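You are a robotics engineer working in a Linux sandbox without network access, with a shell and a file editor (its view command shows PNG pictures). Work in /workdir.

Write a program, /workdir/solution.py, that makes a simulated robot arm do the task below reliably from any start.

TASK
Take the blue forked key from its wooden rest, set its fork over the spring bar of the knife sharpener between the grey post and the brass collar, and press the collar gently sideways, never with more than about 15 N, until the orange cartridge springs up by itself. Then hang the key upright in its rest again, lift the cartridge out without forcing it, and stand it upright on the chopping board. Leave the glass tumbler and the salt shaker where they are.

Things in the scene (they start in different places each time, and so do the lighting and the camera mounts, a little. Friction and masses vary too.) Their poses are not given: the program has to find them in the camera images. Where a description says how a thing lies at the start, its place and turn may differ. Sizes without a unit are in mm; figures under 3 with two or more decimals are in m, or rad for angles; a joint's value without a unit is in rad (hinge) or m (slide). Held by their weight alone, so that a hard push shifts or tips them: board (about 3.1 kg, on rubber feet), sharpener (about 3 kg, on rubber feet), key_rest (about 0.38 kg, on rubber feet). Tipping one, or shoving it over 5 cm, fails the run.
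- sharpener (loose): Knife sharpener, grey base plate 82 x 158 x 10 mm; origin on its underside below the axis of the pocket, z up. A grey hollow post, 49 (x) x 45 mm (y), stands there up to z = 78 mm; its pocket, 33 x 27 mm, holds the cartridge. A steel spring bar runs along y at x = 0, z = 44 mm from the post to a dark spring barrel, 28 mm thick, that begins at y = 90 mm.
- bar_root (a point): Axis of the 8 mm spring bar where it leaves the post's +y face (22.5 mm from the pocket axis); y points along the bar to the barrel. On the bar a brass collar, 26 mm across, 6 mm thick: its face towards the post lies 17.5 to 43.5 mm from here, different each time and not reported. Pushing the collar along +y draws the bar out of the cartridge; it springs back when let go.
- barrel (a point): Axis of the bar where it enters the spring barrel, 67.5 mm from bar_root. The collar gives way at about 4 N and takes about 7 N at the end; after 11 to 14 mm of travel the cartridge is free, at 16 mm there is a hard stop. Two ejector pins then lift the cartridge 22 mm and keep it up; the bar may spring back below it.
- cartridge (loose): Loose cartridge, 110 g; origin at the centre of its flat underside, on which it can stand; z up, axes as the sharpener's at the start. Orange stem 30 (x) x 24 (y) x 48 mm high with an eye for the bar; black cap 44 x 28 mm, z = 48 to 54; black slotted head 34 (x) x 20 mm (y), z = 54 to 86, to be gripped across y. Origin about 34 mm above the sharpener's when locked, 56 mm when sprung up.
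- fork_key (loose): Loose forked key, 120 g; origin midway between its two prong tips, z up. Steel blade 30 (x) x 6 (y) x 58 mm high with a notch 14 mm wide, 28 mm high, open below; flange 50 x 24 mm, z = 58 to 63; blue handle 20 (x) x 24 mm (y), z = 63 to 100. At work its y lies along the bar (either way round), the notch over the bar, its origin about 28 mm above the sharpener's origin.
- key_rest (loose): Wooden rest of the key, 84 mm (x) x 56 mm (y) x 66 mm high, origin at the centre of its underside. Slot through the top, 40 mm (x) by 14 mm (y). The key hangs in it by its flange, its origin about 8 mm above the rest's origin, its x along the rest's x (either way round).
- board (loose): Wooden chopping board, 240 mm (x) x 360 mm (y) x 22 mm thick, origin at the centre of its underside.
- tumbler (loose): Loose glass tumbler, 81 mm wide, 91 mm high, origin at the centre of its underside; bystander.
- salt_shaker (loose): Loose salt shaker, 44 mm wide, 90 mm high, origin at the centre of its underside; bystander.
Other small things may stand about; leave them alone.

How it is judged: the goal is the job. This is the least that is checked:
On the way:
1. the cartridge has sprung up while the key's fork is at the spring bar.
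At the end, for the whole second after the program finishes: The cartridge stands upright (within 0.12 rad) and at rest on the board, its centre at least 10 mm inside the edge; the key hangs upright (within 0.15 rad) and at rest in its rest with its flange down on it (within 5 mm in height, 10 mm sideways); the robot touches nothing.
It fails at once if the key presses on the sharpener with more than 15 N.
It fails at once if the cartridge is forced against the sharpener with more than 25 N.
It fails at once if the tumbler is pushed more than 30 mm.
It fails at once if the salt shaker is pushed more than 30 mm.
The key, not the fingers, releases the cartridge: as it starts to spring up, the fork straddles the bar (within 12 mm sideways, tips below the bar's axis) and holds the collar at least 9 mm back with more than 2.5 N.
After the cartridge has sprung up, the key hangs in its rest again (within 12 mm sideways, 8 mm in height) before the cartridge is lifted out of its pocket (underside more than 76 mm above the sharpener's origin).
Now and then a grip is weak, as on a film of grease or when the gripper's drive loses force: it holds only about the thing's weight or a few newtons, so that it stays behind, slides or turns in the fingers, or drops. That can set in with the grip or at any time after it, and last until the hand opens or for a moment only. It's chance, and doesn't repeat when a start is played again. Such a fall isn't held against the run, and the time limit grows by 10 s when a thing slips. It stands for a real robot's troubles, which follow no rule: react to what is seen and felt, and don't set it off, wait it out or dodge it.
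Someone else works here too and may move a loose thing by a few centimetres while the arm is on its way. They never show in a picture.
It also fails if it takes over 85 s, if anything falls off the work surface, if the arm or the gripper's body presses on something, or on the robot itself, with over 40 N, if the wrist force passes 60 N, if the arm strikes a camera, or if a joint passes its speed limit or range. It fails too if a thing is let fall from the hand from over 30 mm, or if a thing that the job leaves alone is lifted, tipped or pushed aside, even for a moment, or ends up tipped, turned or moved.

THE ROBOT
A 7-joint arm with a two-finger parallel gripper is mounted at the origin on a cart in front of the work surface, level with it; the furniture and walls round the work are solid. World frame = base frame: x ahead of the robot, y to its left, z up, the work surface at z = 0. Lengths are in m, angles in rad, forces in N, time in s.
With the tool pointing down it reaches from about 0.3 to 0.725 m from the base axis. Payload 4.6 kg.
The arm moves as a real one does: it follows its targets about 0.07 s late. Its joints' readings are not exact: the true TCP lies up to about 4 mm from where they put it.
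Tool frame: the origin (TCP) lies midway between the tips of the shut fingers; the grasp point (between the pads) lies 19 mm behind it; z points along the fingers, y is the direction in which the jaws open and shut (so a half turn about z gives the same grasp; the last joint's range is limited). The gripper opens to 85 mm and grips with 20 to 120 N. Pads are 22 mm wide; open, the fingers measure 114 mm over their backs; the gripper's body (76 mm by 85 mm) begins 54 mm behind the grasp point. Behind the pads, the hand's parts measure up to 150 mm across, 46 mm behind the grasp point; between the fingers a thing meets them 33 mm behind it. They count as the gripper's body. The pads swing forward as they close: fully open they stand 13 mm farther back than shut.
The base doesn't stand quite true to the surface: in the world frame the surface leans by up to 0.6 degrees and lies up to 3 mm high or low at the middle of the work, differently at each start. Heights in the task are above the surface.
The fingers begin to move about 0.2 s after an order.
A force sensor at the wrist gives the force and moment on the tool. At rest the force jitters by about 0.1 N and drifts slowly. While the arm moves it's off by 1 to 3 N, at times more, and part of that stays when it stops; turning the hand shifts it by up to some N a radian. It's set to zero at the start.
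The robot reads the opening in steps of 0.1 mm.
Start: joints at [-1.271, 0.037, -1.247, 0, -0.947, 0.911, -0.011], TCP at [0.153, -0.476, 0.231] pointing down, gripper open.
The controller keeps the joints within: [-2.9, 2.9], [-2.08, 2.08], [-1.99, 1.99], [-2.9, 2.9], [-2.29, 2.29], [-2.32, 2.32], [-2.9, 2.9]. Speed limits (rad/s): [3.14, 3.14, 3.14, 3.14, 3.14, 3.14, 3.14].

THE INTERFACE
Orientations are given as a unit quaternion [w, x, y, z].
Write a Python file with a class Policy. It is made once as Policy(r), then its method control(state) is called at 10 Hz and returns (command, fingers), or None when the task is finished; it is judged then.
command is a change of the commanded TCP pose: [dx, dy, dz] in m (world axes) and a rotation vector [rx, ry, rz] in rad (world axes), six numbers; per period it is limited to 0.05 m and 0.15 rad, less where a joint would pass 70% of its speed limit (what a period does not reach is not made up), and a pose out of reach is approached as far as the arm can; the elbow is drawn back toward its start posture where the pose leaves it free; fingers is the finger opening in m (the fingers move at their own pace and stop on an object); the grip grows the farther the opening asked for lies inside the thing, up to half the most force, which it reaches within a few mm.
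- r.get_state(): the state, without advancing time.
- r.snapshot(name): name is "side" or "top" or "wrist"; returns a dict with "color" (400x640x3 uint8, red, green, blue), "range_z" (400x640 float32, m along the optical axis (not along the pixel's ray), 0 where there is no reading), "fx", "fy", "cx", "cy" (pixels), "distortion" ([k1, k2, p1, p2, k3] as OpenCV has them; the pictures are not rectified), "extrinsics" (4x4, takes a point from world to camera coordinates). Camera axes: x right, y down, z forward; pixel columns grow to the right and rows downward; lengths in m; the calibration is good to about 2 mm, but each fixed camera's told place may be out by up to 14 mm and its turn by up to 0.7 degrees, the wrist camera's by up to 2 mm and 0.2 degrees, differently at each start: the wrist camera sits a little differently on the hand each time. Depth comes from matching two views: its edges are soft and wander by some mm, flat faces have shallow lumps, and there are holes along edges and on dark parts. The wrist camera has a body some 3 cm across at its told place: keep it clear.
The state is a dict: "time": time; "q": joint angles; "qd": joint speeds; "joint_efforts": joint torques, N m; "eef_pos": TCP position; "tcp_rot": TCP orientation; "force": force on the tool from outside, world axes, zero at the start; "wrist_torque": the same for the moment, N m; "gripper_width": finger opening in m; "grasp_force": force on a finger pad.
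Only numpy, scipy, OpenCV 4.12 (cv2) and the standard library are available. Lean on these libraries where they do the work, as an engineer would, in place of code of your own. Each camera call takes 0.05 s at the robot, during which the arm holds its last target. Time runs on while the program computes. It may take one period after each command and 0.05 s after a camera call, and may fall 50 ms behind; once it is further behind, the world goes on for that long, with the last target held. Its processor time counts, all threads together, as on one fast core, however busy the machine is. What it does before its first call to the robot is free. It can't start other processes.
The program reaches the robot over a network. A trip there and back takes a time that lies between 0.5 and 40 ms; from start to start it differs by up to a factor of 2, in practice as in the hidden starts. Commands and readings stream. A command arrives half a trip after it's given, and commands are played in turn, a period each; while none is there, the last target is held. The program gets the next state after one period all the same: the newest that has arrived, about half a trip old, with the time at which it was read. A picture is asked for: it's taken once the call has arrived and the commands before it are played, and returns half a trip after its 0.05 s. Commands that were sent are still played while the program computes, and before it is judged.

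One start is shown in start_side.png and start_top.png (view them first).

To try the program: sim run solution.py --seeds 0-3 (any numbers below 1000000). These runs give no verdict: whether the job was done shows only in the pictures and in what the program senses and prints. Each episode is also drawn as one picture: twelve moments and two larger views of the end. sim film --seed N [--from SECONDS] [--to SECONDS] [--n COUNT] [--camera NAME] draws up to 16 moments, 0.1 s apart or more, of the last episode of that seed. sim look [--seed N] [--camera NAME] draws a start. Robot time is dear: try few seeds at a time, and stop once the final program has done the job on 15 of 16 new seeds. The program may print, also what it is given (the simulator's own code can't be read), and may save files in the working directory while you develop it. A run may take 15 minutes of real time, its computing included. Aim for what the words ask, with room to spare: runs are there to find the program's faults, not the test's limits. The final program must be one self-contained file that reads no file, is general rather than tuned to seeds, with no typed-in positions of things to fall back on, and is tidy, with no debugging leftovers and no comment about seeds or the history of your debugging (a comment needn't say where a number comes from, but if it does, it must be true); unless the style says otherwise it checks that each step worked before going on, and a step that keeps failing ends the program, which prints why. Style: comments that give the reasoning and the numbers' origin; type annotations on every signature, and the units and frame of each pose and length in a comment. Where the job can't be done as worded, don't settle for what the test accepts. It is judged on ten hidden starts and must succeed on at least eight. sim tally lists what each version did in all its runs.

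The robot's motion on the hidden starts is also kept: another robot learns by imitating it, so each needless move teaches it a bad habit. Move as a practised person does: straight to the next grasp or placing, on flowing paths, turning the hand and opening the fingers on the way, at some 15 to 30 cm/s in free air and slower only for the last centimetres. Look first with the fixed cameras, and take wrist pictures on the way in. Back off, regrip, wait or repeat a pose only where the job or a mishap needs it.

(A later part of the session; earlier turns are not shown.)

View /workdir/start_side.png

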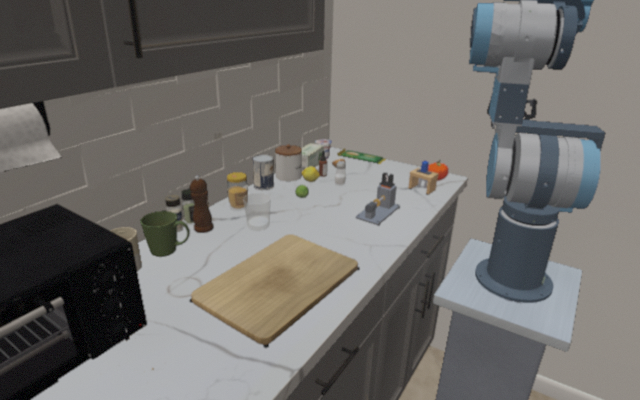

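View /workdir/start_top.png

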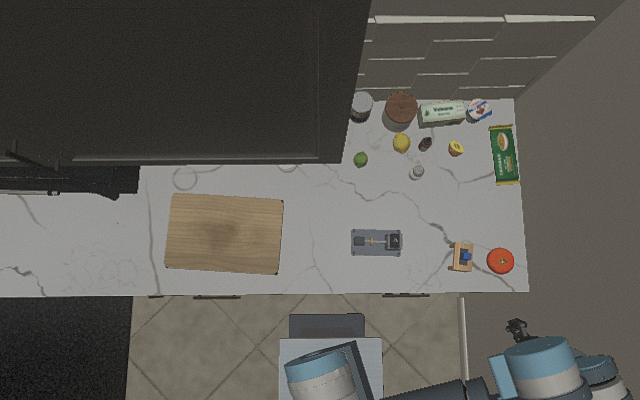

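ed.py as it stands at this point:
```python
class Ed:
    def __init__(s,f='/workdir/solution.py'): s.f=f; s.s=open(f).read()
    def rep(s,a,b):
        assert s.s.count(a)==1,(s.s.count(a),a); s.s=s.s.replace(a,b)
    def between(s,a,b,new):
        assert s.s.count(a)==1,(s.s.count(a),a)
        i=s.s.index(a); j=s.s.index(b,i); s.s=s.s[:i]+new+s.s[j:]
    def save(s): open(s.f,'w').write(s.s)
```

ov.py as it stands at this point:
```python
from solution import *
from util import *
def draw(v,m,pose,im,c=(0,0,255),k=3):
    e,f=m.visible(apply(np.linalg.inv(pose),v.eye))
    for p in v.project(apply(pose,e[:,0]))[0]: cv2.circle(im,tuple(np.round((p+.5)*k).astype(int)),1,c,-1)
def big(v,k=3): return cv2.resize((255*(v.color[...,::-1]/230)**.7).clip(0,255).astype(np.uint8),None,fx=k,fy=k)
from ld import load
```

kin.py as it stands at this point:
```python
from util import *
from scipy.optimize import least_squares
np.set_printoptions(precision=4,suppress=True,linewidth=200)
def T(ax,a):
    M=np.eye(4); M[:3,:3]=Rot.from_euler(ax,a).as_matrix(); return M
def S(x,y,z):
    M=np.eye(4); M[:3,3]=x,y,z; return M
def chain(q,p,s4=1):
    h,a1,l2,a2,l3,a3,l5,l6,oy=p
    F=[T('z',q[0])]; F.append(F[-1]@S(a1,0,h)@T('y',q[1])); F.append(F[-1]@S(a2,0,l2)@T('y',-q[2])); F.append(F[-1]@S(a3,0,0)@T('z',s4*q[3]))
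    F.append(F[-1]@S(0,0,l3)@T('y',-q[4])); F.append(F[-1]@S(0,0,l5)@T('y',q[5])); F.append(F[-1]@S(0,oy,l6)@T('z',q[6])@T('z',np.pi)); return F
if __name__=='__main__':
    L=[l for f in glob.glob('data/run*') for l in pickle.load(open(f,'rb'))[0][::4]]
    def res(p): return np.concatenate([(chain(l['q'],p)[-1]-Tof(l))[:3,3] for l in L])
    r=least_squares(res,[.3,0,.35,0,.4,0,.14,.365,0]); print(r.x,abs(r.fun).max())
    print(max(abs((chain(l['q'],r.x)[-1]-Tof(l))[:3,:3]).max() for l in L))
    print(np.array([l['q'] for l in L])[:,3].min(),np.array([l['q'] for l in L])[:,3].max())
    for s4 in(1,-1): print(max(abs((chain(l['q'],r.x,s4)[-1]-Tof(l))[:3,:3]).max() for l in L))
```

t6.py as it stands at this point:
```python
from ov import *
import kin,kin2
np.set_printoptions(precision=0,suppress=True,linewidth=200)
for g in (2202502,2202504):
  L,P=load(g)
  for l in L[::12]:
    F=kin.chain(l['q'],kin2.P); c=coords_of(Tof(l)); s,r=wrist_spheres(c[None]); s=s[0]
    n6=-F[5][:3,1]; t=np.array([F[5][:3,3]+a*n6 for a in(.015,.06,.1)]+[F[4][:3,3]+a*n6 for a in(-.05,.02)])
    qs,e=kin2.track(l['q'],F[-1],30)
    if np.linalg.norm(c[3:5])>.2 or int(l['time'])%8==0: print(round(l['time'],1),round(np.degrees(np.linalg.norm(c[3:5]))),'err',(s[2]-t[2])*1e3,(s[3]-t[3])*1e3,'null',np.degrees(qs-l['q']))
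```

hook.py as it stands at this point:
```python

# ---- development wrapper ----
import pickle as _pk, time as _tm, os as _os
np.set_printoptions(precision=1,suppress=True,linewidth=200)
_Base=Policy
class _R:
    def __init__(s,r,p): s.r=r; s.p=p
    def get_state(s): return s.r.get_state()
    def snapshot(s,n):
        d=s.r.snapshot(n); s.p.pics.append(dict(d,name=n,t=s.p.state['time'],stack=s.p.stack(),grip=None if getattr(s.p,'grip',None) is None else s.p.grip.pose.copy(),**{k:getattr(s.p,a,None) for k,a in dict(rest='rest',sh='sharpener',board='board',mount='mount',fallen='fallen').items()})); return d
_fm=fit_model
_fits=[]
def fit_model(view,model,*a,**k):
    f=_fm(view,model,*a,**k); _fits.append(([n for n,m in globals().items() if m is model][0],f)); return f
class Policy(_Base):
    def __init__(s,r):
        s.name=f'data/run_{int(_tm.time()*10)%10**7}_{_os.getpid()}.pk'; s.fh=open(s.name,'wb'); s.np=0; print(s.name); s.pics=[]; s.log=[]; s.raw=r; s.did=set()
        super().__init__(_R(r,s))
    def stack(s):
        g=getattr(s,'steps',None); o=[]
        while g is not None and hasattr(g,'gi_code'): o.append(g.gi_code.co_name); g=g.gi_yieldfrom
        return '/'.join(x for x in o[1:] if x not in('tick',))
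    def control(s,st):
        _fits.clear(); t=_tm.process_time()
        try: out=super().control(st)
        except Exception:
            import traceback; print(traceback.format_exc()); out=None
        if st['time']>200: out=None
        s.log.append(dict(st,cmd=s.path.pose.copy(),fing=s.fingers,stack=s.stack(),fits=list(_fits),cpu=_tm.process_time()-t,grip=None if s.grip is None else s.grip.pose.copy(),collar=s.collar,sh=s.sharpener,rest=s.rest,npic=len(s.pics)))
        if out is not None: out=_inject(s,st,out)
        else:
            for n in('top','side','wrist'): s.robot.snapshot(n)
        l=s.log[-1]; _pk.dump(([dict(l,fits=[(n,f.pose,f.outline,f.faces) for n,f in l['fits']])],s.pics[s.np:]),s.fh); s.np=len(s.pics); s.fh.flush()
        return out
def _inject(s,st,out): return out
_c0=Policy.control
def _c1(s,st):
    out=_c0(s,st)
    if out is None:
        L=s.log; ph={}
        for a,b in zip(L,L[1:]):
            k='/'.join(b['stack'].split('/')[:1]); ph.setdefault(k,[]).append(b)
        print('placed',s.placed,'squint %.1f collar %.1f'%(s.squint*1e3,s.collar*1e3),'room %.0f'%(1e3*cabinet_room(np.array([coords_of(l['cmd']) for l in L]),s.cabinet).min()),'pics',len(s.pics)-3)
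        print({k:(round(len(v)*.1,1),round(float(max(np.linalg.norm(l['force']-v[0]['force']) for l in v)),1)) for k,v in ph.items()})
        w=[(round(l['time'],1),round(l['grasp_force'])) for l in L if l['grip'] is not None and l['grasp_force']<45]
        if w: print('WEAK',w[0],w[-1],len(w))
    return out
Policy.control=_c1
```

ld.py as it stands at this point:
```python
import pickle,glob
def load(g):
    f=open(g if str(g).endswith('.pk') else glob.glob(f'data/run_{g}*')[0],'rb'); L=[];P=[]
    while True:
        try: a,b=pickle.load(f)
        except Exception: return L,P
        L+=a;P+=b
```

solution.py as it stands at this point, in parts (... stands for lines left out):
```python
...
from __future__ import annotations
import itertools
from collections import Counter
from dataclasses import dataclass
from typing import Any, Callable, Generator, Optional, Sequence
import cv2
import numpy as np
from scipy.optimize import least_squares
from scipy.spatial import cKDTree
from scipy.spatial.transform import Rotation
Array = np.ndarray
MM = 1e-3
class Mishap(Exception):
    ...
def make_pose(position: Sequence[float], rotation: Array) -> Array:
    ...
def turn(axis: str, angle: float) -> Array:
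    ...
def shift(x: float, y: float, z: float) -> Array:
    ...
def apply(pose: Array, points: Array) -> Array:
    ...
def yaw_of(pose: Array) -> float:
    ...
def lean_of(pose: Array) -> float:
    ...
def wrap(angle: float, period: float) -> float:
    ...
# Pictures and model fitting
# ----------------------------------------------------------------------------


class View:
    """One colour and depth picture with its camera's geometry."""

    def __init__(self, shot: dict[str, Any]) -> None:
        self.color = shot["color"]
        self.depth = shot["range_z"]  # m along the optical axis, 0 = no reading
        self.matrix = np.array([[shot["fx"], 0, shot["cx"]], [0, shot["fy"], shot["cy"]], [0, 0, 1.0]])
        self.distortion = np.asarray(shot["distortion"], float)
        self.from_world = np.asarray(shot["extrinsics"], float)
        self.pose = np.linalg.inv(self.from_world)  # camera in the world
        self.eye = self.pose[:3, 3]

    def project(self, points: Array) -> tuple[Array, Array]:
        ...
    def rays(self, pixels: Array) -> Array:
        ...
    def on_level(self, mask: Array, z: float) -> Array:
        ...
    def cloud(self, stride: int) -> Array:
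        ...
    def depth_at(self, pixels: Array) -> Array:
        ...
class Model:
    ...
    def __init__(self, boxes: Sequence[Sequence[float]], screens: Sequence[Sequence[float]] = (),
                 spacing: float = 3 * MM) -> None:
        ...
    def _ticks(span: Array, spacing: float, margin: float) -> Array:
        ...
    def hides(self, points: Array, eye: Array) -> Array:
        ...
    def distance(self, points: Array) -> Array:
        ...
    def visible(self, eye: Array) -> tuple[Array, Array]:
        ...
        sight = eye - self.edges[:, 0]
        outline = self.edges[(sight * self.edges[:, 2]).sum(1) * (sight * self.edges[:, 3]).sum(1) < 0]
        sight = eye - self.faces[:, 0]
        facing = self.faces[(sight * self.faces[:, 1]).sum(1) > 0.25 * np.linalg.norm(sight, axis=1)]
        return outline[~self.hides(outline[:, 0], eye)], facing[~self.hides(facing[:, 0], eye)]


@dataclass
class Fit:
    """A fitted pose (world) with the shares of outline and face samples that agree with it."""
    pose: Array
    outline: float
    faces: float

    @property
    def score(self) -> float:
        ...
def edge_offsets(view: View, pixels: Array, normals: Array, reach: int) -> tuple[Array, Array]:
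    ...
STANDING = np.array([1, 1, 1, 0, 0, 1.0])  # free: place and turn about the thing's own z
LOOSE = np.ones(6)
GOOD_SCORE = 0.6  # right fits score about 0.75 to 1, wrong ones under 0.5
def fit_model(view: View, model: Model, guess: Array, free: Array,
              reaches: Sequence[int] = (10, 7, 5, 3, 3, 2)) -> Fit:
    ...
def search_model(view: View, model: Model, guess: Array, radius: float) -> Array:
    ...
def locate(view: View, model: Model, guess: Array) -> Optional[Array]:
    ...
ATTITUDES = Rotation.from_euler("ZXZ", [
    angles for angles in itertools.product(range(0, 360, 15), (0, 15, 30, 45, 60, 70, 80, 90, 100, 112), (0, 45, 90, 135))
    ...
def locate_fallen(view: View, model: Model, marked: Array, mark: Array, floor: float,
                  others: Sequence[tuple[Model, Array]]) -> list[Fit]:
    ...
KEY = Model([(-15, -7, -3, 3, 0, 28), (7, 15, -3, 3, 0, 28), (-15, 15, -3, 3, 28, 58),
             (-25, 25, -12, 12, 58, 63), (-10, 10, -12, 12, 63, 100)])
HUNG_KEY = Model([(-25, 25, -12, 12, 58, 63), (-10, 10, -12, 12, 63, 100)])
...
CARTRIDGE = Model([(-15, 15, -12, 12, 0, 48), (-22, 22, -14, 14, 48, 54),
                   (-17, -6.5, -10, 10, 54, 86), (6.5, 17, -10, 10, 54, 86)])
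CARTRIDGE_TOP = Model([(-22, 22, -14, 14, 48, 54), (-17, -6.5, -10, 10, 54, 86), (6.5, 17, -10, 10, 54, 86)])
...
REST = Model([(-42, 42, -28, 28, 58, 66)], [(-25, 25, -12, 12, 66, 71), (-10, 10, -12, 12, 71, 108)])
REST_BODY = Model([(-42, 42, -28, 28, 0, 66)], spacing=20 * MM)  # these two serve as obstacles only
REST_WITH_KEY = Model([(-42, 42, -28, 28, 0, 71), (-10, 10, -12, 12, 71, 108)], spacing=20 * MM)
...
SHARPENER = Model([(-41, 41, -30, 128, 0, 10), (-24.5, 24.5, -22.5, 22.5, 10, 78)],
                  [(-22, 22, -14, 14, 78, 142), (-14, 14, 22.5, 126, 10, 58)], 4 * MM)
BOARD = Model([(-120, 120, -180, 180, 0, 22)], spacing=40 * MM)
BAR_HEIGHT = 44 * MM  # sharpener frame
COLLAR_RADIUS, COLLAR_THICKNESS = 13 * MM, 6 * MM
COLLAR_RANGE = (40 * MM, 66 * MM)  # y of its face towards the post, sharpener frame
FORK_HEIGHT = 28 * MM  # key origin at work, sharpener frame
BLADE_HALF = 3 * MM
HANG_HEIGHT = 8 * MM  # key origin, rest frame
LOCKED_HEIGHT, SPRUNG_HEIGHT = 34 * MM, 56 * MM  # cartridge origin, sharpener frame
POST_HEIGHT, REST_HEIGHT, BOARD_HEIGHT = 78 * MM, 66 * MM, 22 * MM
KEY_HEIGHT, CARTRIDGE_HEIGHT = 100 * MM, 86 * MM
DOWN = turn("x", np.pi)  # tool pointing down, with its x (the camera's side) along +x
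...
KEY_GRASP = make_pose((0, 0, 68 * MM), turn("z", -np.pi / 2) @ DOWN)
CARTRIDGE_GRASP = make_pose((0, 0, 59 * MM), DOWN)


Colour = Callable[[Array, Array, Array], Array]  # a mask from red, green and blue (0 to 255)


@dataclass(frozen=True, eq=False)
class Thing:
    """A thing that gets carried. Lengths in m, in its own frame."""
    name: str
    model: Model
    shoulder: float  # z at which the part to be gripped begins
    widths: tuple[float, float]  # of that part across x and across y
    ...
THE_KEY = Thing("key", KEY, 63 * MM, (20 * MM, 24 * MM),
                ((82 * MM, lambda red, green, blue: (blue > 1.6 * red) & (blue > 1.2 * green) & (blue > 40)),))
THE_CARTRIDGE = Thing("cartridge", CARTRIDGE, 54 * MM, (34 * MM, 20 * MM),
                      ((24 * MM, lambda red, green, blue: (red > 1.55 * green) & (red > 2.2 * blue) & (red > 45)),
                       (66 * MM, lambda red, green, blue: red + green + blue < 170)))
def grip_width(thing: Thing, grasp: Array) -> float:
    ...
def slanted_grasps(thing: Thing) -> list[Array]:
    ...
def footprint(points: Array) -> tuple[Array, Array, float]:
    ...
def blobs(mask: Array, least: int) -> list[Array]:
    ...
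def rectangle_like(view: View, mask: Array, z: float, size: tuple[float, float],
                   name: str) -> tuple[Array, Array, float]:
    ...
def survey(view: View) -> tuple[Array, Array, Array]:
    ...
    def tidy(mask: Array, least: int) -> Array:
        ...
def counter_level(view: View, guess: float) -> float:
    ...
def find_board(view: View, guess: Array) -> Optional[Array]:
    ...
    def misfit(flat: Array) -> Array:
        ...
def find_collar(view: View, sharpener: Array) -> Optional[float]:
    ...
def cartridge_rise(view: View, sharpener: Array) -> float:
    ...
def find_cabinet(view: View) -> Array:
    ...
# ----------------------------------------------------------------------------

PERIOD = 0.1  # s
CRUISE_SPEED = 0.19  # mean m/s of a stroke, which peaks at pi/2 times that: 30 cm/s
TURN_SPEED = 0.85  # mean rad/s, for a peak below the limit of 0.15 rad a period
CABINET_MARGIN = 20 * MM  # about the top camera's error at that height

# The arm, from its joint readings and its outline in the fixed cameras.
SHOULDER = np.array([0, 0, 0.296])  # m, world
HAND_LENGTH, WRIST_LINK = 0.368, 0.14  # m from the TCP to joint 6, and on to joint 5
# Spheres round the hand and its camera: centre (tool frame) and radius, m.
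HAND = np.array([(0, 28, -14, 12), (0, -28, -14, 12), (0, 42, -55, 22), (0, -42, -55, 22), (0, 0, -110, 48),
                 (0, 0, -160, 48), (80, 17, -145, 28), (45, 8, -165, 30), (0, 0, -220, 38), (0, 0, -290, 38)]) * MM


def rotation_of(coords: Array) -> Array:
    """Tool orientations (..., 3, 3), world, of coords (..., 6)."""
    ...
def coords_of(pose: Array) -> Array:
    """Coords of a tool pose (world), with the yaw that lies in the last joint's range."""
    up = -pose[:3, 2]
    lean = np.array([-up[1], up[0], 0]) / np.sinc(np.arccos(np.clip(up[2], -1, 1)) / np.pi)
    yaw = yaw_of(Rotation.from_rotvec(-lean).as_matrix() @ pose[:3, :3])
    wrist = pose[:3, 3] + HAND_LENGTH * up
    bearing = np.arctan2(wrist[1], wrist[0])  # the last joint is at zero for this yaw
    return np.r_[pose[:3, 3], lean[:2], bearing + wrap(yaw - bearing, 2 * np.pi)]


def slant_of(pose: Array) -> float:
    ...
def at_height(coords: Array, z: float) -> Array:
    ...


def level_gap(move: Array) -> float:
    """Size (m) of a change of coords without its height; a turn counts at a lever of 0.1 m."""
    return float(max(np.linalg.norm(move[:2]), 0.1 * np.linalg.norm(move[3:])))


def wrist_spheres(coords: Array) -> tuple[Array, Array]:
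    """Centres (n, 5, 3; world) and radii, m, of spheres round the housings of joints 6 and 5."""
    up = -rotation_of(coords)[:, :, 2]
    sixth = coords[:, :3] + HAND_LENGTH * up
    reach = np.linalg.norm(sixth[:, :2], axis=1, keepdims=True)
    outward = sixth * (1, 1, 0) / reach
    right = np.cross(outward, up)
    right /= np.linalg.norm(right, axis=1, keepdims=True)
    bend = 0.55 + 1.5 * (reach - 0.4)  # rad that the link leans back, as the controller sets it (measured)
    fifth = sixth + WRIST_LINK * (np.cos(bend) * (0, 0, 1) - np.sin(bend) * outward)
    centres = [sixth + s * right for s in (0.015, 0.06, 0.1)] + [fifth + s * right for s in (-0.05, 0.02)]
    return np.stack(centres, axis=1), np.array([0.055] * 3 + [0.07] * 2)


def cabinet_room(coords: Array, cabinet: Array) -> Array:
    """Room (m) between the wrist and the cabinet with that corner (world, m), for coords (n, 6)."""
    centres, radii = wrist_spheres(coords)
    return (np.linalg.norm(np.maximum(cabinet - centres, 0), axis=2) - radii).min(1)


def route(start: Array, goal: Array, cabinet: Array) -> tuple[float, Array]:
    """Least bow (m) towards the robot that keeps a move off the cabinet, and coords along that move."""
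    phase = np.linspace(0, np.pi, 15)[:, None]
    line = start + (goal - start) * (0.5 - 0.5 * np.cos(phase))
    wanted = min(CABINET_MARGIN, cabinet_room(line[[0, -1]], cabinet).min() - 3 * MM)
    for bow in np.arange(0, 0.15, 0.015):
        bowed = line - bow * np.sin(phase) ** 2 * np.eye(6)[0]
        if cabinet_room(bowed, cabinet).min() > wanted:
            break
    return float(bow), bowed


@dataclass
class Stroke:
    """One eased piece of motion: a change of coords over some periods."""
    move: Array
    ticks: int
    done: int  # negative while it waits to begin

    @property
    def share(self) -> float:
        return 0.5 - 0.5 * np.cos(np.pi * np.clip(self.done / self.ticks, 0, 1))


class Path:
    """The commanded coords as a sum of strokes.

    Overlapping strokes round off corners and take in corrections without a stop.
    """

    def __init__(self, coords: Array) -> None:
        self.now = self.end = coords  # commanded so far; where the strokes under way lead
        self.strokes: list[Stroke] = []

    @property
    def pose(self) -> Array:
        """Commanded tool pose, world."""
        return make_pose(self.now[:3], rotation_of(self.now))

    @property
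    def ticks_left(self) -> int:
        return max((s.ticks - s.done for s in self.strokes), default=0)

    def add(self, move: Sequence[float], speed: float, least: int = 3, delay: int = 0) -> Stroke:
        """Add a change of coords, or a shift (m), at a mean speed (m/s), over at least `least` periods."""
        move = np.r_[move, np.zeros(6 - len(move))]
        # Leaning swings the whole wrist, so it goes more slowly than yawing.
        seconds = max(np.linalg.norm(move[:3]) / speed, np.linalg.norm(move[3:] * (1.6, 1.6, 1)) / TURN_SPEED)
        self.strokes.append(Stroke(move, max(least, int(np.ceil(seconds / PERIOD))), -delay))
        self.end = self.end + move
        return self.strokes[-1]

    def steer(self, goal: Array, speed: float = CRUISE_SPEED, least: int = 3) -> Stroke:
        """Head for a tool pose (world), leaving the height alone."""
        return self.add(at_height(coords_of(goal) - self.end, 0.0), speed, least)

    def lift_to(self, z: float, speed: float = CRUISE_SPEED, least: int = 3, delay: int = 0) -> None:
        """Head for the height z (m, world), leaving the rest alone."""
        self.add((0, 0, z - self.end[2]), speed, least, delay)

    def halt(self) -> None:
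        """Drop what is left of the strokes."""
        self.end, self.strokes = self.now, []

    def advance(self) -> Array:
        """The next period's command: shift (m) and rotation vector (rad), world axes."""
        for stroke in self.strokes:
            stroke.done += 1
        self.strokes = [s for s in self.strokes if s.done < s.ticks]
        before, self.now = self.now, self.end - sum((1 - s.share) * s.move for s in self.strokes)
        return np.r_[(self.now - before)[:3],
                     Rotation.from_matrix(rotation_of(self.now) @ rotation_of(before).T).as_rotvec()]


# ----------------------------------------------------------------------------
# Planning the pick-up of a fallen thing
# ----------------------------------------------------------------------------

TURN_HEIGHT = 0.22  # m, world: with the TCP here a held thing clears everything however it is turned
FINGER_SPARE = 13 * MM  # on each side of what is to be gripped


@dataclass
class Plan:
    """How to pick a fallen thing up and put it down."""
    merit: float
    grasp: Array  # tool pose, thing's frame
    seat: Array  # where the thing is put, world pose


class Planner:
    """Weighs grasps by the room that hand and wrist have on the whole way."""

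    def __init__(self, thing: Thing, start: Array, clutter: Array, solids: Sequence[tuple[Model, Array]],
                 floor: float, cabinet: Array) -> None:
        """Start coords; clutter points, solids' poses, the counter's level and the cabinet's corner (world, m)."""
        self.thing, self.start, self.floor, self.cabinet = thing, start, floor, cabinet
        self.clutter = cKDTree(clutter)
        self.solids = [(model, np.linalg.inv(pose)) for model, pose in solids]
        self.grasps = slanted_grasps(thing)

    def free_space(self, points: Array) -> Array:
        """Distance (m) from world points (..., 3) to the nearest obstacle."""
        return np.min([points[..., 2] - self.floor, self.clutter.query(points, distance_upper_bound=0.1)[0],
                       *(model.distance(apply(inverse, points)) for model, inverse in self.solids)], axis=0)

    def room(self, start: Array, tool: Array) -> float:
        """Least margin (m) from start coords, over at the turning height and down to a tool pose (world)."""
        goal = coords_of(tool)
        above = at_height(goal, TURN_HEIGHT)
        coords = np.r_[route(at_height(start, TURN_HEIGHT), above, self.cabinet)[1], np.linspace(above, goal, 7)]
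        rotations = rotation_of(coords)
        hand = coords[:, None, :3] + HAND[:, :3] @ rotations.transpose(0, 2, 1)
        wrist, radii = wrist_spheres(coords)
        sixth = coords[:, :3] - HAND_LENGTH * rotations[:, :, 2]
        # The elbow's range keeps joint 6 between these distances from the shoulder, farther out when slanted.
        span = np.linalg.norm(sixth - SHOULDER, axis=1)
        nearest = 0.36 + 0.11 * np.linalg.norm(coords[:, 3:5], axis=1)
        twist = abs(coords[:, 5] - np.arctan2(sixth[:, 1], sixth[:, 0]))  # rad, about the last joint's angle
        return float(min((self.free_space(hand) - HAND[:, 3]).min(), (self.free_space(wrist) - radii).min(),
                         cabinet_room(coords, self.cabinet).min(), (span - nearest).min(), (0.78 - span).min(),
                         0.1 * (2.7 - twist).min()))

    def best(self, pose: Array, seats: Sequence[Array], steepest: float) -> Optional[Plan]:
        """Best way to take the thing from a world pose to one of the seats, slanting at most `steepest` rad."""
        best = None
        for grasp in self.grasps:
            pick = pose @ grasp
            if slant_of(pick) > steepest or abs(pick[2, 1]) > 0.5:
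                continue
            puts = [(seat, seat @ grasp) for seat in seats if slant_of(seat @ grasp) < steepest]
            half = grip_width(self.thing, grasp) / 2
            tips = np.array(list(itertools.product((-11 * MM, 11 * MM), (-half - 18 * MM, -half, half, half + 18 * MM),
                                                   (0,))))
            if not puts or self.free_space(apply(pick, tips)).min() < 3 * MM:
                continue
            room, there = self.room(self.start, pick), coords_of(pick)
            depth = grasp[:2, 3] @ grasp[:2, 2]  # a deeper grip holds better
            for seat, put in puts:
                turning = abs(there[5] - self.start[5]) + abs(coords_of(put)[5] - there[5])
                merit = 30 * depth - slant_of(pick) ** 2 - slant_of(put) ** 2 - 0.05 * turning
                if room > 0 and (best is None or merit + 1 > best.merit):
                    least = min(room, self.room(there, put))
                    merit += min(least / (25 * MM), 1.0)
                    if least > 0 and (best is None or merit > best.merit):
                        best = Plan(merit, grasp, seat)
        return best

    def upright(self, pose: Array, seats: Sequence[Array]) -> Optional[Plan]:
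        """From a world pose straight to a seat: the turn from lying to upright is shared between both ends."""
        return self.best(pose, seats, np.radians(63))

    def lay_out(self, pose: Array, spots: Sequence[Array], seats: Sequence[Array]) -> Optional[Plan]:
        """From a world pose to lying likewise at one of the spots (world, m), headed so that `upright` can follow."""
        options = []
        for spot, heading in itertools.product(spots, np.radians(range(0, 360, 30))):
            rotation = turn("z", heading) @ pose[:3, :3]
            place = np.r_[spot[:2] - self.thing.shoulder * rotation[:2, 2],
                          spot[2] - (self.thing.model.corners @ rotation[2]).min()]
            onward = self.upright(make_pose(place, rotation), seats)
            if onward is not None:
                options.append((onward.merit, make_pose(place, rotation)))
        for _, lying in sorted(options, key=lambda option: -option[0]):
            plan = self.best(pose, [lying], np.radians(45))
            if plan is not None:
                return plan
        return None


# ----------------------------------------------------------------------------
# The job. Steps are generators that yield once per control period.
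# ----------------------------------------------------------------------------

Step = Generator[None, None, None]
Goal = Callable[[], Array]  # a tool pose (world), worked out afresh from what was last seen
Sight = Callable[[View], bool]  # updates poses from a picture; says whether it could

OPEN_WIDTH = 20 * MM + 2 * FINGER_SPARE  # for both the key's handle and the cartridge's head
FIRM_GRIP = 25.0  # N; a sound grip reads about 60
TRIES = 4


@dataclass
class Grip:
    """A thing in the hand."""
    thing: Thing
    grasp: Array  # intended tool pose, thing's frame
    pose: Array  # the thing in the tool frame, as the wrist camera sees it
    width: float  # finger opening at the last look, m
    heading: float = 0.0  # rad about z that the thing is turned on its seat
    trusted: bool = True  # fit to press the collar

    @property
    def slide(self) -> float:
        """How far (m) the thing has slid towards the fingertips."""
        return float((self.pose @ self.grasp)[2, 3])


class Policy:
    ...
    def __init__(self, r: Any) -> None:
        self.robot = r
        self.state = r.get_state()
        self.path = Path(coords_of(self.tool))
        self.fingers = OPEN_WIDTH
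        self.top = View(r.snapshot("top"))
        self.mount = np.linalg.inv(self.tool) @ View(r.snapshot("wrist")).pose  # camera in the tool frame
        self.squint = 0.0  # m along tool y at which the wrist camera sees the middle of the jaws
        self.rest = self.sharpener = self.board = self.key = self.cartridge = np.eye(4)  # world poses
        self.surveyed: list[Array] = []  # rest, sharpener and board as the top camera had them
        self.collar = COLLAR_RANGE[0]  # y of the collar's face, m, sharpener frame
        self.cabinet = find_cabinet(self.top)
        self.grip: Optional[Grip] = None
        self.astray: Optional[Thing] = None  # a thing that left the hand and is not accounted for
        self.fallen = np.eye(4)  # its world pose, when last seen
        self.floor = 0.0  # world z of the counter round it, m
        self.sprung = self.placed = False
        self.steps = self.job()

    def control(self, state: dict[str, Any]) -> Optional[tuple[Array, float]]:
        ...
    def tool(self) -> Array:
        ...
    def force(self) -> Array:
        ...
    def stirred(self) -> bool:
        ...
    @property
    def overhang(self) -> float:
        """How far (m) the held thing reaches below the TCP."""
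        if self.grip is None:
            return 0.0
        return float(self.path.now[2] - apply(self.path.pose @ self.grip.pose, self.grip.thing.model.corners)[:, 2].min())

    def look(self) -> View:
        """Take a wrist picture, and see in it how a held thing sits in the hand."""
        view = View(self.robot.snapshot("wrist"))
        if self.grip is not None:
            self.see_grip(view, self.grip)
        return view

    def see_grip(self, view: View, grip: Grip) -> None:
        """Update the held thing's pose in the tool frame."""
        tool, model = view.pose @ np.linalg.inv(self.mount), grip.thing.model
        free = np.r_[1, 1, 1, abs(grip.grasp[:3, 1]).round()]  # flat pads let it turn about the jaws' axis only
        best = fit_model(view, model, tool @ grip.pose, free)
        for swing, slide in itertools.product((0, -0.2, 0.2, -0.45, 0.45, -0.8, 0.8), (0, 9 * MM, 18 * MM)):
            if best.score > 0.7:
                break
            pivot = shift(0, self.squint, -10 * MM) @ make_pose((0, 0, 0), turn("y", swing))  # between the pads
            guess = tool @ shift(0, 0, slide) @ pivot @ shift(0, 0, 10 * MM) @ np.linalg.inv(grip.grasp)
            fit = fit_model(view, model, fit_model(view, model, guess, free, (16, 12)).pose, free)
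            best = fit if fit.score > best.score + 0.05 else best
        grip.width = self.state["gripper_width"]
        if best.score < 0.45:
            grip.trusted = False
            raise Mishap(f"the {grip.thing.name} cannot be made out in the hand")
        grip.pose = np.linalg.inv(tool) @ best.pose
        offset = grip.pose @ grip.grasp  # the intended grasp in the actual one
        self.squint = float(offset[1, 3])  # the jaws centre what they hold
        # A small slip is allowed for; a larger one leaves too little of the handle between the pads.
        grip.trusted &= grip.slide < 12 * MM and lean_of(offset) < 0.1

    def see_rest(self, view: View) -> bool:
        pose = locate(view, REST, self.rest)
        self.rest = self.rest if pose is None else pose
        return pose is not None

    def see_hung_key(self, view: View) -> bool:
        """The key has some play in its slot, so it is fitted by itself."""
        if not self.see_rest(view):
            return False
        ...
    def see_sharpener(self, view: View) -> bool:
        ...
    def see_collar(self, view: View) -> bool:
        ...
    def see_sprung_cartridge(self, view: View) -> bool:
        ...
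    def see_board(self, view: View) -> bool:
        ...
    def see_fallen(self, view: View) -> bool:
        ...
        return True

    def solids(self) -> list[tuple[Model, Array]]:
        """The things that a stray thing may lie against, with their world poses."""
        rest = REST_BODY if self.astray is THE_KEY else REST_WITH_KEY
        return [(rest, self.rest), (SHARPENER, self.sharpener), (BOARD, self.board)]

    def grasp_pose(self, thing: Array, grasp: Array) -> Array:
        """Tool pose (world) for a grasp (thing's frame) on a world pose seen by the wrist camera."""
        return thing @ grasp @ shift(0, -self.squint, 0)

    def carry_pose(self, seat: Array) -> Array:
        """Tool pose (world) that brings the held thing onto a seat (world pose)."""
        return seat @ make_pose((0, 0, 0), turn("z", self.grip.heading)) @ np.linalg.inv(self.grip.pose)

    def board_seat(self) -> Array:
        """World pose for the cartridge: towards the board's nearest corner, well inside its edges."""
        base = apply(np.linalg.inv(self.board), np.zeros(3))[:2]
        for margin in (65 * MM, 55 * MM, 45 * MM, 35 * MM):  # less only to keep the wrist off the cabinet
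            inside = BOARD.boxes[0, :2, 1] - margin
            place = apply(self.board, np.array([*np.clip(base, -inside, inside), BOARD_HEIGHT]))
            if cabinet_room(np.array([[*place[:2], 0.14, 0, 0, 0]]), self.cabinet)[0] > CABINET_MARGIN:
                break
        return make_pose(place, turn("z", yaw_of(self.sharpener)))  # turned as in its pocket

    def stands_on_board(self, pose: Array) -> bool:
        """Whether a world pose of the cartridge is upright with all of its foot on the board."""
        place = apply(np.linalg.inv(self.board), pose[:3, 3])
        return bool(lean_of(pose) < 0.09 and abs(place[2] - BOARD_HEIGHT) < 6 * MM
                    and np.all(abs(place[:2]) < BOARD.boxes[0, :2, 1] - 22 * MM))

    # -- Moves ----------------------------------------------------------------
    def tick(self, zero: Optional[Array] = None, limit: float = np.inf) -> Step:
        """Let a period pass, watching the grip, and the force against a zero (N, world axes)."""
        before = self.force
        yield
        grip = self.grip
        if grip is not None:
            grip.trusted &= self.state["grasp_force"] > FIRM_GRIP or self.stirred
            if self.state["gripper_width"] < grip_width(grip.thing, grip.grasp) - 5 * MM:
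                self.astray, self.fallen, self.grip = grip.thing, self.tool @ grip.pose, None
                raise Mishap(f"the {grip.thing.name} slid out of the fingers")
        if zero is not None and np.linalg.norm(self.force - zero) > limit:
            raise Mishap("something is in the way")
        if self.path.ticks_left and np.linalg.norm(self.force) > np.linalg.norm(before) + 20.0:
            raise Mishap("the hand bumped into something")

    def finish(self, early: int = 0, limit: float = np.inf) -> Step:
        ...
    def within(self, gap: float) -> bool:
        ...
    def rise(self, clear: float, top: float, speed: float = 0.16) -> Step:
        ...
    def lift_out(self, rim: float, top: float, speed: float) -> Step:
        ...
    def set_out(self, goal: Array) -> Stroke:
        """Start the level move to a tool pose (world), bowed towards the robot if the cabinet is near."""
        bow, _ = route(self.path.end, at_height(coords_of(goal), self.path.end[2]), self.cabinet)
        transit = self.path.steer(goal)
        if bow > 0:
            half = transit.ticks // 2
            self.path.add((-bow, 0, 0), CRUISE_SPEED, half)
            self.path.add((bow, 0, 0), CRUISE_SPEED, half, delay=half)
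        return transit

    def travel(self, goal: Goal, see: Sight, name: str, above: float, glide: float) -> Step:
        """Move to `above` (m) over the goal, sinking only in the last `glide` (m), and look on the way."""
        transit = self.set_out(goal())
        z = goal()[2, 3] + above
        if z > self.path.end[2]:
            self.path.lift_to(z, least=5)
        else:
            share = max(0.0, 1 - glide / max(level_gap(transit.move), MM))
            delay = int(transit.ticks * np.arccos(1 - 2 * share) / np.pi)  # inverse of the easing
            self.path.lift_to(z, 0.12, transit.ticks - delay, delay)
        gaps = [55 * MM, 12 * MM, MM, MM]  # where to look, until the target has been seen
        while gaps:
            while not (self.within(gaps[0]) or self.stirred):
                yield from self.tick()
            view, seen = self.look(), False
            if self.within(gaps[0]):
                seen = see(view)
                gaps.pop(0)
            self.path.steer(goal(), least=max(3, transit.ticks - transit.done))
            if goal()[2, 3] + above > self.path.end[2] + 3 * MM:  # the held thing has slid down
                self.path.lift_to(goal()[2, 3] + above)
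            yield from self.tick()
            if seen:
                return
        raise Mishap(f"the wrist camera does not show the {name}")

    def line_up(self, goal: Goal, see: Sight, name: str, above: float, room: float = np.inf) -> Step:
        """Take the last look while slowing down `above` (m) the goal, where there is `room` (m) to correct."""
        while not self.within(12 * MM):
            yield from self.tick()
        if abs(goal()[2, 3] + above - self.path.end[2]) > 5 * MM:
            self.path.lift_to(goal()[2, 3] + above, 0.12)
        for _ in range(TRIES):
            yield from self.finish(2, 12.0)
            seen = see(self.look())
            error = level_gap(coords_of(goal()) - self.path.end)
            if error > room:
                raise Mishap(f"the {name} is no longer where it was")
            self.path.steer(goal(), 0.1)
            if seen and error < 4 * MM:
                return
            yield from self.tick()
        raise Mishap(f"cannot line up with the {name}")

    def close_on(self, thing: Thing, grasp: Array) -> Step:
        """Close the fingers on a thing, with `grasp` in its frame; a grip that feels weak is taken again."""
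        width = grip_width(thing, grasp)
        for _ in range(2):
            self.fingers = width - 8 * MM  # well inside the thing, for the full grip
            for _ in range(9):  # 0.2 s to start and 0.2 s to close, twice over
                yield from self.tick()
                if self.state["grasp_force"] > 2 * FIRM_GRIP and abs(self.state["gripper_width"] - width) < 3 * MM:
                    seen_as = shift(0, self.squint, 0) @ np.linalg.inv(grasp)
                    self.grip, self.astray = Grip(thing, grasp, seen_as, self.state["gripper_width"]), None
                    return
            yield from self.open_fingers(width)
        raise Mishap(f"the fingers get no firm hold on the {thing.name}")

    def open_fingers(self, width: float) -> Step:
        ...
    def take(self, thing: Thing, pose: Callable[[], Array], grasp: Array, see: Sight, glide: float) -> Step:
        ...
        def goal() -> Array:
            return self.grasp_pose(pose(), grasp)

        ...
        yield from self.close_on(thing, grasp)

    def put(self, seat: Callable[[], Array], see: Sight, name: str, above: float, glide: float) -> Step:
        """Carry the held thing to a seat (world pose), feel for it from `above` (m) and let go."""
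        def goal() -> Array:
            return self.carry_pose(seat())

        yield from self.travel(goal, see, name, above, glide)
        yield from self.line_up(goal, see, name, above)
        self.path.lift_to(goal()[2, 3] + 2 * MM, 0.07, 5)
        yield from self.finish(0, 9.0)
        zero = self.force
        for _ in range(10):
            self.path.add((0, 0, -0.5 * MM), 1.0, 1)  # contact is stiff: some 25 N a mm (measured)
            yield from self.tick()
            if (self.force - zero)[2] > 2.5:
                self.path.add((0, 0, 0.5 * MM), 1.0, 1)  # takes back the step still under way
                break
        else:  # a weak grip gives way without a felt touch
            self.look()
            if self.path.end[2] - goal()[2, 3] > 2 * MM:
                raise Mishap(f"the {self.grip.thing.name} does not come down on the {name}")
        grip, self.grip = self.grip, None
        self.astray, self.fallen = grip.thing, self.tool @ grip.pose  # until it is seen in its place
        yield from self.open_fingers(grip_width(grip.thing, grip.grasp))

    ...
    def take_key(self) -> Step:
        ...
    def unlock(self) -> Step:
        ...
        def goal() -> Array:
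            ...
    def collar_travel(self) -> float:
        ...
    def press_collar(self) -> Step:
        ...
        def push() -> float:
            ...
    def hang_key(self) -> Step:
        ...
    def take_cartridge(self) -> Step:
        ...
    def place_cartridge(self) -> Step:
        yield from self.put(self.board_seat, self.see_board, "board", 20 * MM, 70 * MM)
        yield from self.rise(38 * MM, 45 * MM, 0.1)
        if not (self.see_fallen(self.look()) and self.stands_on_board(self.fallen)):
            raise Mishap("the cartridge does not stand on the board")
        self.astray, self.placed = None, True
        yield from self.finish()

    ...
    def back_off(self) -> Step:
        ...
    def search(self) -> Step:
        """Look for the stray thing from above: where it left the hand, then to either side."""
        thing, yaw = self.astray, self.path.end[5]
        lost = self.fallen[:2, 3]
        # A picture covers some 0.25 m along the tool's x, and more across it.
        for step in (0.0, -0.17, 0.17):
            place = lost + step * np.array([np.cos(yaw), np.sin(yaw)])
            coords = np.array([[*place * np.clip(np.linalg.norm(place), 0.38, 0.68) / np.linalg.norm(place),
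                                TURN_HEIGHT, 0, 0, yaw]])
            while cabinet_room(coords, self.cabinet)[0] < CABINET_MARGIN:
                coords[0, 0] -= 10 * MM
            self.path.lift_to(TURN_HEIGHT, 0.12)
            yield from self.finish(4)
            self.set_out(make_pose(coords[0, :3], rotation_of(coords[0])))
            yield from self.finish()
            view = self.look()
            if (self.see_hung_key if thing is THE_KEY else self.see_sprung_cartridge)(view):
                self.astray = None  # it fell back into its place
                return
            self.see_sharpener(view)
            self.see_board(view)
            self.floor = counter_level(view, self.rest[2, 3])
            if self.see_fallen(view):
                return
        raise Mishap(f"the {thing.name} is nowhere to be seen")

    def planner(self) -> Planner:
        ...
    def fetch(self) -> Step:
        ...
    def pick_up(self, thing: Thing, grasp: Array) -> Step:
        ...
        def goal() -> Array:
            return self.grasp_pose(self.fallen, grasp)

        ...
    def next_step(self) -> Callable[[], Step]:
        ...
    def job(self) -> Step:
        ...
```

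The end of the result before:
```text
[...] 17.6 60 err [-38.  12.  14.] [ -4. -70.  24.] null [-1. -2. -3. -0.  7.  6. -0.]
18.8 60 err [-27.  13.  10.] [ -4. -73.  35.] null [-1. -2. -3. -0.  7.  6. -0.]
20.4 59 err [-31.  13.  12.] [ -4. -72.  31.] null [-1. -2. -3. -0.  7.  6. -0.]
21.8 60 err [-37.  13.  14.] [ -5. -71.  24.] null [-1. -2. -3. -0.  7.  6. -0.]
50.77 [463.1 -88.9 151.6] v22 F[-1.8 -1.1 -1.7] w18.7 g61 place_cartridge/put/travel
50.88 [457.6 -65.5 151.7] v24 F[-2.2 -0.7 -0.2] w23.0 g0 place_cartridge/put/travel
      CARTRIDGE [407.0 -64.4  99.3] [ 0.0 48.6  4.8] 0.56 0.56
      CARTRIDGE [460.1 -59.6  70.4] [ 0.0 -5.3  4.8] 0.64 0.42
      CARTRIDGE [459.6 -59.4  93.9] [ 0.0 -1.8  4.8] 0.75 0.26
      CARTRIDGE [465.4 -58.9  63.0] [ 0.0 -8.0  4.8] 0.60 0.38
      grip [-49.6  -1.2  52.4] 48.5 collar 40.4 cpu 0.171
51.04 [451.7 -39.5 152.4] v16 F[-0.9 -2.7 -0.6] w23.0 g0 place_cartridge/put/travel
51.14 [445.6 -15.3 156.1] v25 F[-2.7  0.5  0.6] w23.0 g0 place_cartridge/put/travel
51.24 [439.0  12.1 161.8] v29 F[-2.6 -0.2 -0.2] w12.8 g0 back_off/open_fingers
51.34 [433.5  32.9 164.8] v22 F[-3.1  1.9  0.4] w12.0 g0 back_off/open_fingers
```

```bash
cd /workdir; python3 - <<'E'
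from ed import Ed
e=Ed()
e.between("# The arm, from its joint","# Spheres round the hand",'''# The arm's chain, fitted to its joint and TCP readings: each joint's axis and the link that follows it
# (m, in the joint's frame).
JOINT_AXES = np.array([(0, 0, 1), (0, 1, 0), (0, -1, 0), (0, 0, 1), (0, -1, 0), (0, 1, 0), (0, 0, 1)], float)
LINKS = np.array([(0, 0, 0.296), (0, 0, 0.277), (0, 0, 0), (0, 0, 0.396), (0, 0, 0.14), (0, 0.006, 0.368), (0, 0, 0)])
JOINT_LIMITS = np.array([2.9, 2.08, 1.99, 2.9, 2.29, 2.32, 2.9])
START_JOINTS = np.array([-1.271, 0.037, -1.247, 0, -0.947, 0.911, -0.011])
# Spheres round the housings of joints 5 and 6, from their outline in the fixed cameras:
# joint index, offset along the joint's y (m) and radius (m).
HOUSINGS = [(4, 0.05, 0.07), (4, -0.02, 0.07), (5, -0.015, 0.055), (5, -0.06, 0.055), (5, -0.1, 0.055)]
''')
e.rep("pose[:3, 3] + HAND_LENGTH * up","pose[:3, 3] + LINKS[5, 2] * up")
e.between("def wrist_spheres(","def route(",'''class Arm:
    """The arm's postures for a row of coords (n, 6), found much as the controller finds them."""

    def __init__(self, coords: Array) -> None:
        wanted = rotation_of(coords) @ turn("z", np.pi)  # the tool is mounted half a turn round
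        wrist = coords[:, :3] - LINKS[5, 2] * wanted[:, :, 2]
        bearing = np.arctan2(wrist[:, 1], wrist[:, 0])
        joints = np.c_[bearing, np.tile((0.3, -1.2, 0, -0.8, 0.85), (len(coords), 1)), bearing - coords[:, 5]]
        for _ in range(6):
            frames = Rotation.from_rotvec((joints[..., None] * JOINT_AXES).reshape(-1, 3)).as_matrix()
            frames = frames.reshape(-1, 7, 3, 3)
            for i in range(1, 7):
                frames[:, i] = frames[:, i - 1] @ frames[:, i]
            links = np.einsum("njab,jb->nja", frames, LINKS)
            origins = links.cumsum(1) - links
            axes = np.einsum("njab,jb->nja", frames, JOINT_AXES)
            jacobian = np.concatenate([np.cross(axes, origins[:, 6:] - origins), axes], axis=2)  # n, joint, 6
            error = np.c_[coords[:, :3] - origins[:, 6],
                          Rotation.from_matrix(wanted @ frames[:, 6].transpose(0, 2, 1)).as_rotvec()]
            # The spare freedom draws the pitch joints back to the start posture.
            pull = 0.7 * (START_JOINTS - joints) * (0, 1, 1, 1, 1, 1, 0)
            rest = error - np.einsum("nja,nj->na", jacobian, pull)
            gram = jacobian.transpose(0, 2, 1) @ jacobian + 1e-4 * np.eye(6)
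            joints = joints + np.clip(pull + (jacobian @ np.linalg.solve(gram, rest[..., None]))[..., 0], -0.6, 0.6)
        # Rad to the nearest joint limit or to a stretched elbow; negative if a pose is not reached.
        self.play = np.where(np.linalg.norm(error[:, :3], axis=1) < 10 * MM,
                             np.minimum((JOINT_LIMITS - abs(joints)).min(1), -0.3 - joints[:, 2]), -1.0)
        self.centres = np.stack([origins[:, j] + y * frames[:, j, :, 1] for j, y, _ in HOUSINGS], axis=1)  # world, m
        self.radii = np.array([radius for _, _, radius in HOUSINGS])

    def cabinet_room(self, cabinet: Array) -> Array:
        """Room (m) in each posture between the wrist and the cabinet with that corner (world, m)."""
        return (np.linalg.norm(np.maximum(cabinet - self.centres, 0), axis=2) - self.radii).min(1)


''')
e.between("def route(","@dataclass\nclass Stroke",'''def route(start: Array, goal: Array, cabinet: Array) -> tuple[float, Array, Arm]:
    """Least bow (m) towards the robot that keeps a move off the cabinet, with coords and postures along it."""
    phase = np.linspace(0, np.pi, 15)[:, None]
    line = start + (goal - start) * (0.5 - 0.5 * np.cos(phase))
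    tried = []
    for bow in (0.0, 0.02, 0.04, 0.065, 0.09, 0.12):
        coords = line - bow * np.sin(phase) ** 2 * np.eye(6)[0]
        arm = Arm(coords)
        room = arm.cabinet_room(cabinet)
        if tried and arm.play.min() < 0:
            break
        tried.append((bow, coords, arm))
        if room.min() > min(CABINET_MARGIN, room[0] - 3 * MM, room[-1] - 3 * MM):
            break
    return tried[-1]


''')
e.between("    def room(self, start","    def best(",'''    def room(self, coords: Array, arm: Optional[Arm] = None) -> float:
        """Least margin (m) of hand and wrist over coords (n, 6); 0.1 rad of joint play counts as 10 mm."""
        hand = coords[:, None, :3] + HAND[:, :3] @ rotation_of(coords).transpose(0, 2, 1)
        room = (self.free_space(hand) - HAND[:, 3]).min()
        if room > 0:
            arm = arm or Arm(coords)
            room = min(room, (self.free_space(arm.centres) - arm.radii).min(), 0.1 * arm.play.min() - 3 * MM,
                       arm.cabinet_room(self.cabinet).min() - 10 * MM)
        return float(room)

    def leg_room(self, start: Array, goal: Array) -> float:
        """Least margin (m) from start coords, over at the turning height and down to goal coords."""
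        above = at_height(goal, TURN_HEIGHT)
        room = self.room(np.linspace(above, goal, 7))
        if room > 0:
            room = min(room, self.room(*route(at_height(start, TURN_HEIGHT), above, self.cabinet)[1:]))
        return room

''')
e.between("        best = None\n        for grasp in self.grasps","    def upright(self",'''        options = []
        for grasp in self.grasps:
            pick = pose @ grasp
            if slant_of(pick) > steepest or abs(pick[2, 1]) > 0.5:
                continue
            puts = [(seat, coords_of(seat @ grasp)) for seat in seats if slant_of(seat @ grasp) < steepest]
            half = grip_width(self.thing, grasp) / 2
            tips = itertools.product((-11 * MM, 11 * MM), (-half - 18 * MM, -half, half, half + 18 * MM), (0,))
            if not puts or self.free_space(apply(pick, np.array(list(tips)))).min() < 3 * MM:
                continue
            there = coords_of(pick)
            depth = grasp[:2, 3] @ grasp[:2, 2]  # a deeper grip holds better
            blind = max(0.0, grasp[2, 0] - 0.5)  # with the camera high up, the hand hides the seat
            for seat, put in puts:
                turning = abs(there[5] - self.start[5]) + abs(put[5] - there[5])
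                merit = 30 * depth - blind - there[3:5] @ there[3:5] - put[3:5] @ put[3:5] - 0.08 * turning
                options.append((merit, grasp, seat, there, put))
        best, pick_room = None, {}
        for merit, grasp, seat, there, put in sorted(options, key=lambda option: -option[0]):
            if best is not None and merit + 0.5 < best.merit:
                break
            if id(grasp) not in pick_room:
                pick_room[id(grasp)] = self.leg_room(self.start, there)
            room = pick_room[id(grasp)]
            room = min(room, self.leg_room(there, put)) if room > 0 else room
            merit += 0.5 * min(room / (15 * MM), 1.0)
            if room > 0 and (best is None or merit > best.merit):
                best = Plan(merit, grasp, seat)
        return best

''')
e.rep("bow, _ = route(self.path.end, at_height(coords_of(goal), self.path.end[2]), self.cabinet)","bow = route(self.path.end, at_height(coords_of(goal), self.path.end[2]), self.cabinet)[0]")
# board seat
e.between("    def board_seat(","    def stands_on_board",'''    def board_seat(self) -> Array:
        """World pose for the cartridge, turned as in its pocket, 70 mm inside the board's nearer end.

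        It is on the middle line, away from the counter's edge, unless the wrist would meet the cabinet.
        """
        side = np.sign(apply(np.linalg.inv(self.board), np.zeros(3)))  # where the robot is
        places = apply(self.board, np.array([(side[0] * x, side[1] * 110, 22) for x in range(0, 86, 5)]) * MM)
        raised = np.c_[places + (0, 0, 0.13), np.zeros((len(places), 3))]
        roomy = Arm(raised).cabinet_room(self.cabinet) > 1.5 * CABINET_MARGIN
        return make_pose(places[roomy.argmax() if roomy.any() else -1], turn("z", yaw_of(self.sharpener)))

''')
# squint in the view
e.rep('''    def __init__(self, shot: dict[str, Any]) -> None:
''','''    def __init__(self, shot: dict[str, Any], pose: Optional[Array] = None) -> None:
        """`pose` is the camera in the world, if it is known better than told."""
''')
e.rep('''        self.from_world = np.asarray(shot["extrinsics"], float)
        self.pose = np.linalg.inv(self.from_world)  # camera in the world
''','''        self.pose = np.linalg.inv(shot["extrinsics"]) if pose is None else pose
        self.from_world = np.linalg.inv(self.pose)
''')
e.rep('''        self.mount = np.linalg.inv(self.tool) @ View(r.snapshot("wrist")).pose  # camera in the tool frame
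        self.squint = 0.0  # m along tool y at which the wrist camera sees the middle of the jaws
''','''        # The wrist camera in the tool frame: as told, and as corrected from what the jaws hold.
        self.told_mount = self.mount = np.linalg.inv(self.tool) @ View(r.snapshot("wrist")).pose
''')
e.between("    def look(self)","    def see_rest(",'''    def look(self) -> View:
        """Take a wrist picture, and see in it how a held thing sits in the hand."""
        shot = self.robot.snapshot("wrist")
        tool = np.linalg.inv(self.told_mount @ shot["extrinsics"])  # at the moment of the picture
        if self.grip is not None:
            self.see_grip(View(shot, tool @ self.mount), tool, self.grip)
        return View(shot, tool @ self.mount)

    def see_grip(self, view: View, tool: Array, grip: Grip) -> None:
        """Update the held thing's pose in the tool frame; `tool` is the tool's world pose for the picture."""
        model = grip.thing.model
        free = np.r_[1, 1, 1, abs(grip.grasp[:3, 1]).round()]  # flat pads let it turn about the jaws' axis only
        best = fit_model(view, model, tool @ grip.pose, free)
        for swing, slide in itertools.product((0, -0.2, 0.2, -0.45, 0.45, -0.8, 0.8), (0, 9 * MM, 18 * MM)):
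            if best.score > 0.7:
                break
            slip = make_pose((0, 0, slide - 10 * MM), turn("y", swing)) @ shift(0, 0, 10 * MM)  # about the pads
            guess = fit_model(view, model, tool @ slip @ np.linalg.inv(grip.grasp), free, (16, 12)).pose
            fit = fit_model(view, model, guess, free)
            best = fit if fit.score > best.score + 0.05 else best
        grip.width = self.state["gripper_width"]
        if best.score < GOOD_SCORE:
            raise Mishap(f"the {grip.thing.name} cannot be made out in the hand")
        grip.pose = np.linalg.inv(tool) @ best.pose
        offset = grip.pose @ grip.grasp  # the intended grasp in the actual one
        # The jaws centre what they hold, so what is seen off centre is the camera's own offset.
        if best.score > 0.8:
            centred = shift(0, -offset[1, 3], 0)
            self.mount, grip.pose = centred @ self.mount, centred @ grip.pose
        # A small slip is allowed for; a larger one leaves too little of the handle between the pads.
        grip.trusted &= offset[2, 3] < 12 * MM and lean_of(offset) < 0.1

''')
e.between("\n    @property\n    def slide(","\n\nclass Policy","")
e.between("    def grasp_pose(","    def carry_pose","")
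e.rep("return self.grasp_pose(pose(), grasp)","return pose() @ grasp")
e.rep("return self.grasp_pose(self.fallen, grasp)","return self.fallen @ grasp")
e.between("            self.fingers = width - 8 * MM","            yield from self.open_fingers(width)",'''            self.fingers = width - 10 * MM  # well inside the thing, for the full grip
            for _ in range(9):  # 0.2 s to start and 0.2 s to close, twice over
                yield from self.tick()
                opening = self.state["gripper_width"]  # reads up to 2 mm low, as the pads yield
                if self.state["grasp_force"] > 2 * FIRM_GRIP and -5 * MM < opening - width < 3 * MM:
                    self.grip, self.astray = Grip(thing, grasp, np.linalg.inv(grasp), opening), None
                    return
''')
e.rep("grip_width(grip.thing, grip.grasp) - 5 * MM","grip_width(grip.thing, grip.grasp) - 7 * MM")
e.between("        gaps = [55 * MM","    def line_up",'''        # Where to look, until the target has been seen from close by. A slanted hand
        # may hide it at the end, so it looks early as well.
        gaps = [0.13, 0.09] * (slant_of(goal()) > 0.3) + [55 * MM, 12 * MM, MM, MM]
        while gaps:
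            while not (self.within(gaps[0]) or self.stirred):
                yield from self.tick()
            view, seen = self.look(), False
            if self.within(gaps[0]):
                seen = see(view) & (gaps.pop(0) < 60 * MM)
            self.path.steer(goal(), least=max(3, transit.ticks - transit.done))
            if goal()[2, 3] + above > self.path.end[2] + 3 * MM:  # the held thing has slid down
                self.path.lift_to(goal()[2, 3] + above)
            yield from self.tick()
            if seen:
                return
        raise Mishap(f"the wrist camera does not show the {name}")

''')
e.rep("(slant_of(goal()) > 0.3) + [","int(slant_of(goal()) > 0.3) + [") if False else None
e.rep("[0.13, 0.09] * (slant_of(goal()) > 0.3)","([0.13, 0.09] if slant_of(goal()) > 0.3 else [])")
e.rep('''        yield from self.travel(goal, see, name, above, glide)
        yield from self.line_up(goal, see, name, above)
        self.path.lift_to(goal()[2, 3] + 2 * MM, 0.07, 5)''','''        slanted = slant_of(goal()) > 0.3

        def see_or_recall(view: View) -> bool:
            return see(view) or slanted

        yield from self.travel(goal, see_or_recall, name, above, glide)
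        yield from self.line_up(goal, see_or_recall, name, above)
        if slanted:  # the seat may have been out of sight, so feel the way in
            self.path.lift_to(goal()[2, 3] + max(above - 16 * MM, 4 * MM), 0.015)
            yield from self.finish(0, 5.0)
        self.path.lift_to(goal()[2, 3] + 2 * MM, 0.07, 5)''')
e.rep('''        yield from self.put(self.board_seat, self.see_board, "board", 20 * MM, 70 * MM)''','''        # Once past the sharpener, which ends 130 mm from the pocket, it is carried low in case it slips.
        glide = np.linalg.norm((self.board_seat() - self.sharpener)[:2, 3]) - 0.13
        yield from self.put(self.board_seat, self.see_board, "board", 20 * MM, glide)''')
e.rep("self.path.lift_to(z, 0.12, transit.ticks - delay, delay)","self.path.lift_to(z, 0.12, min(transit.ticks - delay, 8), delay)")
e.rep("cabinet_room(coords, self.cabinet)[0] < CABINET_MARGIN:\n                coords[0, 0] -= 10 * MM","Arm(coords).cabinet_room(self.cabinet)[0] < 2 * CABINET_MARGIN and coords[0, 0] > 0.3:\n                coords[0, 0] -= 10 * MM")
e.save()
s=open('hook.py').read()
s=s.replace("s.pics[s.np:]),s.fh);","[]),s.fh); [_pk.dump(s.pics[i],open(s.name.replace('run_','pic_')+f'.{i:03d}','wb')) for i in range(s.np,len(s.pics))];")
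s=s.replace("cabinet_room(np.array([coords_of(l['cmd']) for l in L]),s.cabinet)","Arm(np.array([coords_of(l['cmd']) for l in L[::2]])).cabinet_room(s.cabinet)").replace("s.squint*1e3","(s.told_mount-s.mount)[1,3]*1e3").replace("mount='mount'","mount='told_mount'")
open('hook.py','w').write(s)
s=open('ld.py').read().replace("except Exception: return L,P","except Exception: return L,P+[pickle.load(open(x,'rb')) for x in sorted(glob.glob(f.name.replace('run_','pic_')+'.*'))]"); open('ld.py','w').write(s)
E
cat > t6.py <<'E'
from ov import *
import kin,kin2,time
np.set_printoptions(precision=0,suppress=True,linewidth=200)
for g in (2202502,2202504,2190459):
    L,P=load(g); L=L[::3]
    c=np.array([coords_of(Tof(l)) for l in L]); A=Arm(c); E=[]
    for l,s in zip(L,A.centres):
        F=kin.chain(l['q'],kin2.P); E.append(np.linalg.norm(s-[F[j][:3,3]+y*F[j][:3,1] for j,y,_ in HOUSINGS],axis=1))
    print(np.max(E,0)*1e3,A.play.min()*57, min((JOINT_LIMITS-abs(l['q'])).min() for l in L)*57)
t=time.process_time(); Arm(c[:15]); print(time.process_time()-t)
E
OMP_NUM_THREADS=1 python3 t6.py; df -h . | tail -1
```

```text
[11. 11. 12. 12. 12.] 15.107997085029039 15.807829789376727
[13. 13. 13. 14. 14.] 14.19667759063605 12.749435004860345
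[2. 2. 1. 1. 1.] 17.798365700950168 18.078272600148907
0.0028099799999998787
/dev/vda        252G  2.9G   79G   4% /
```

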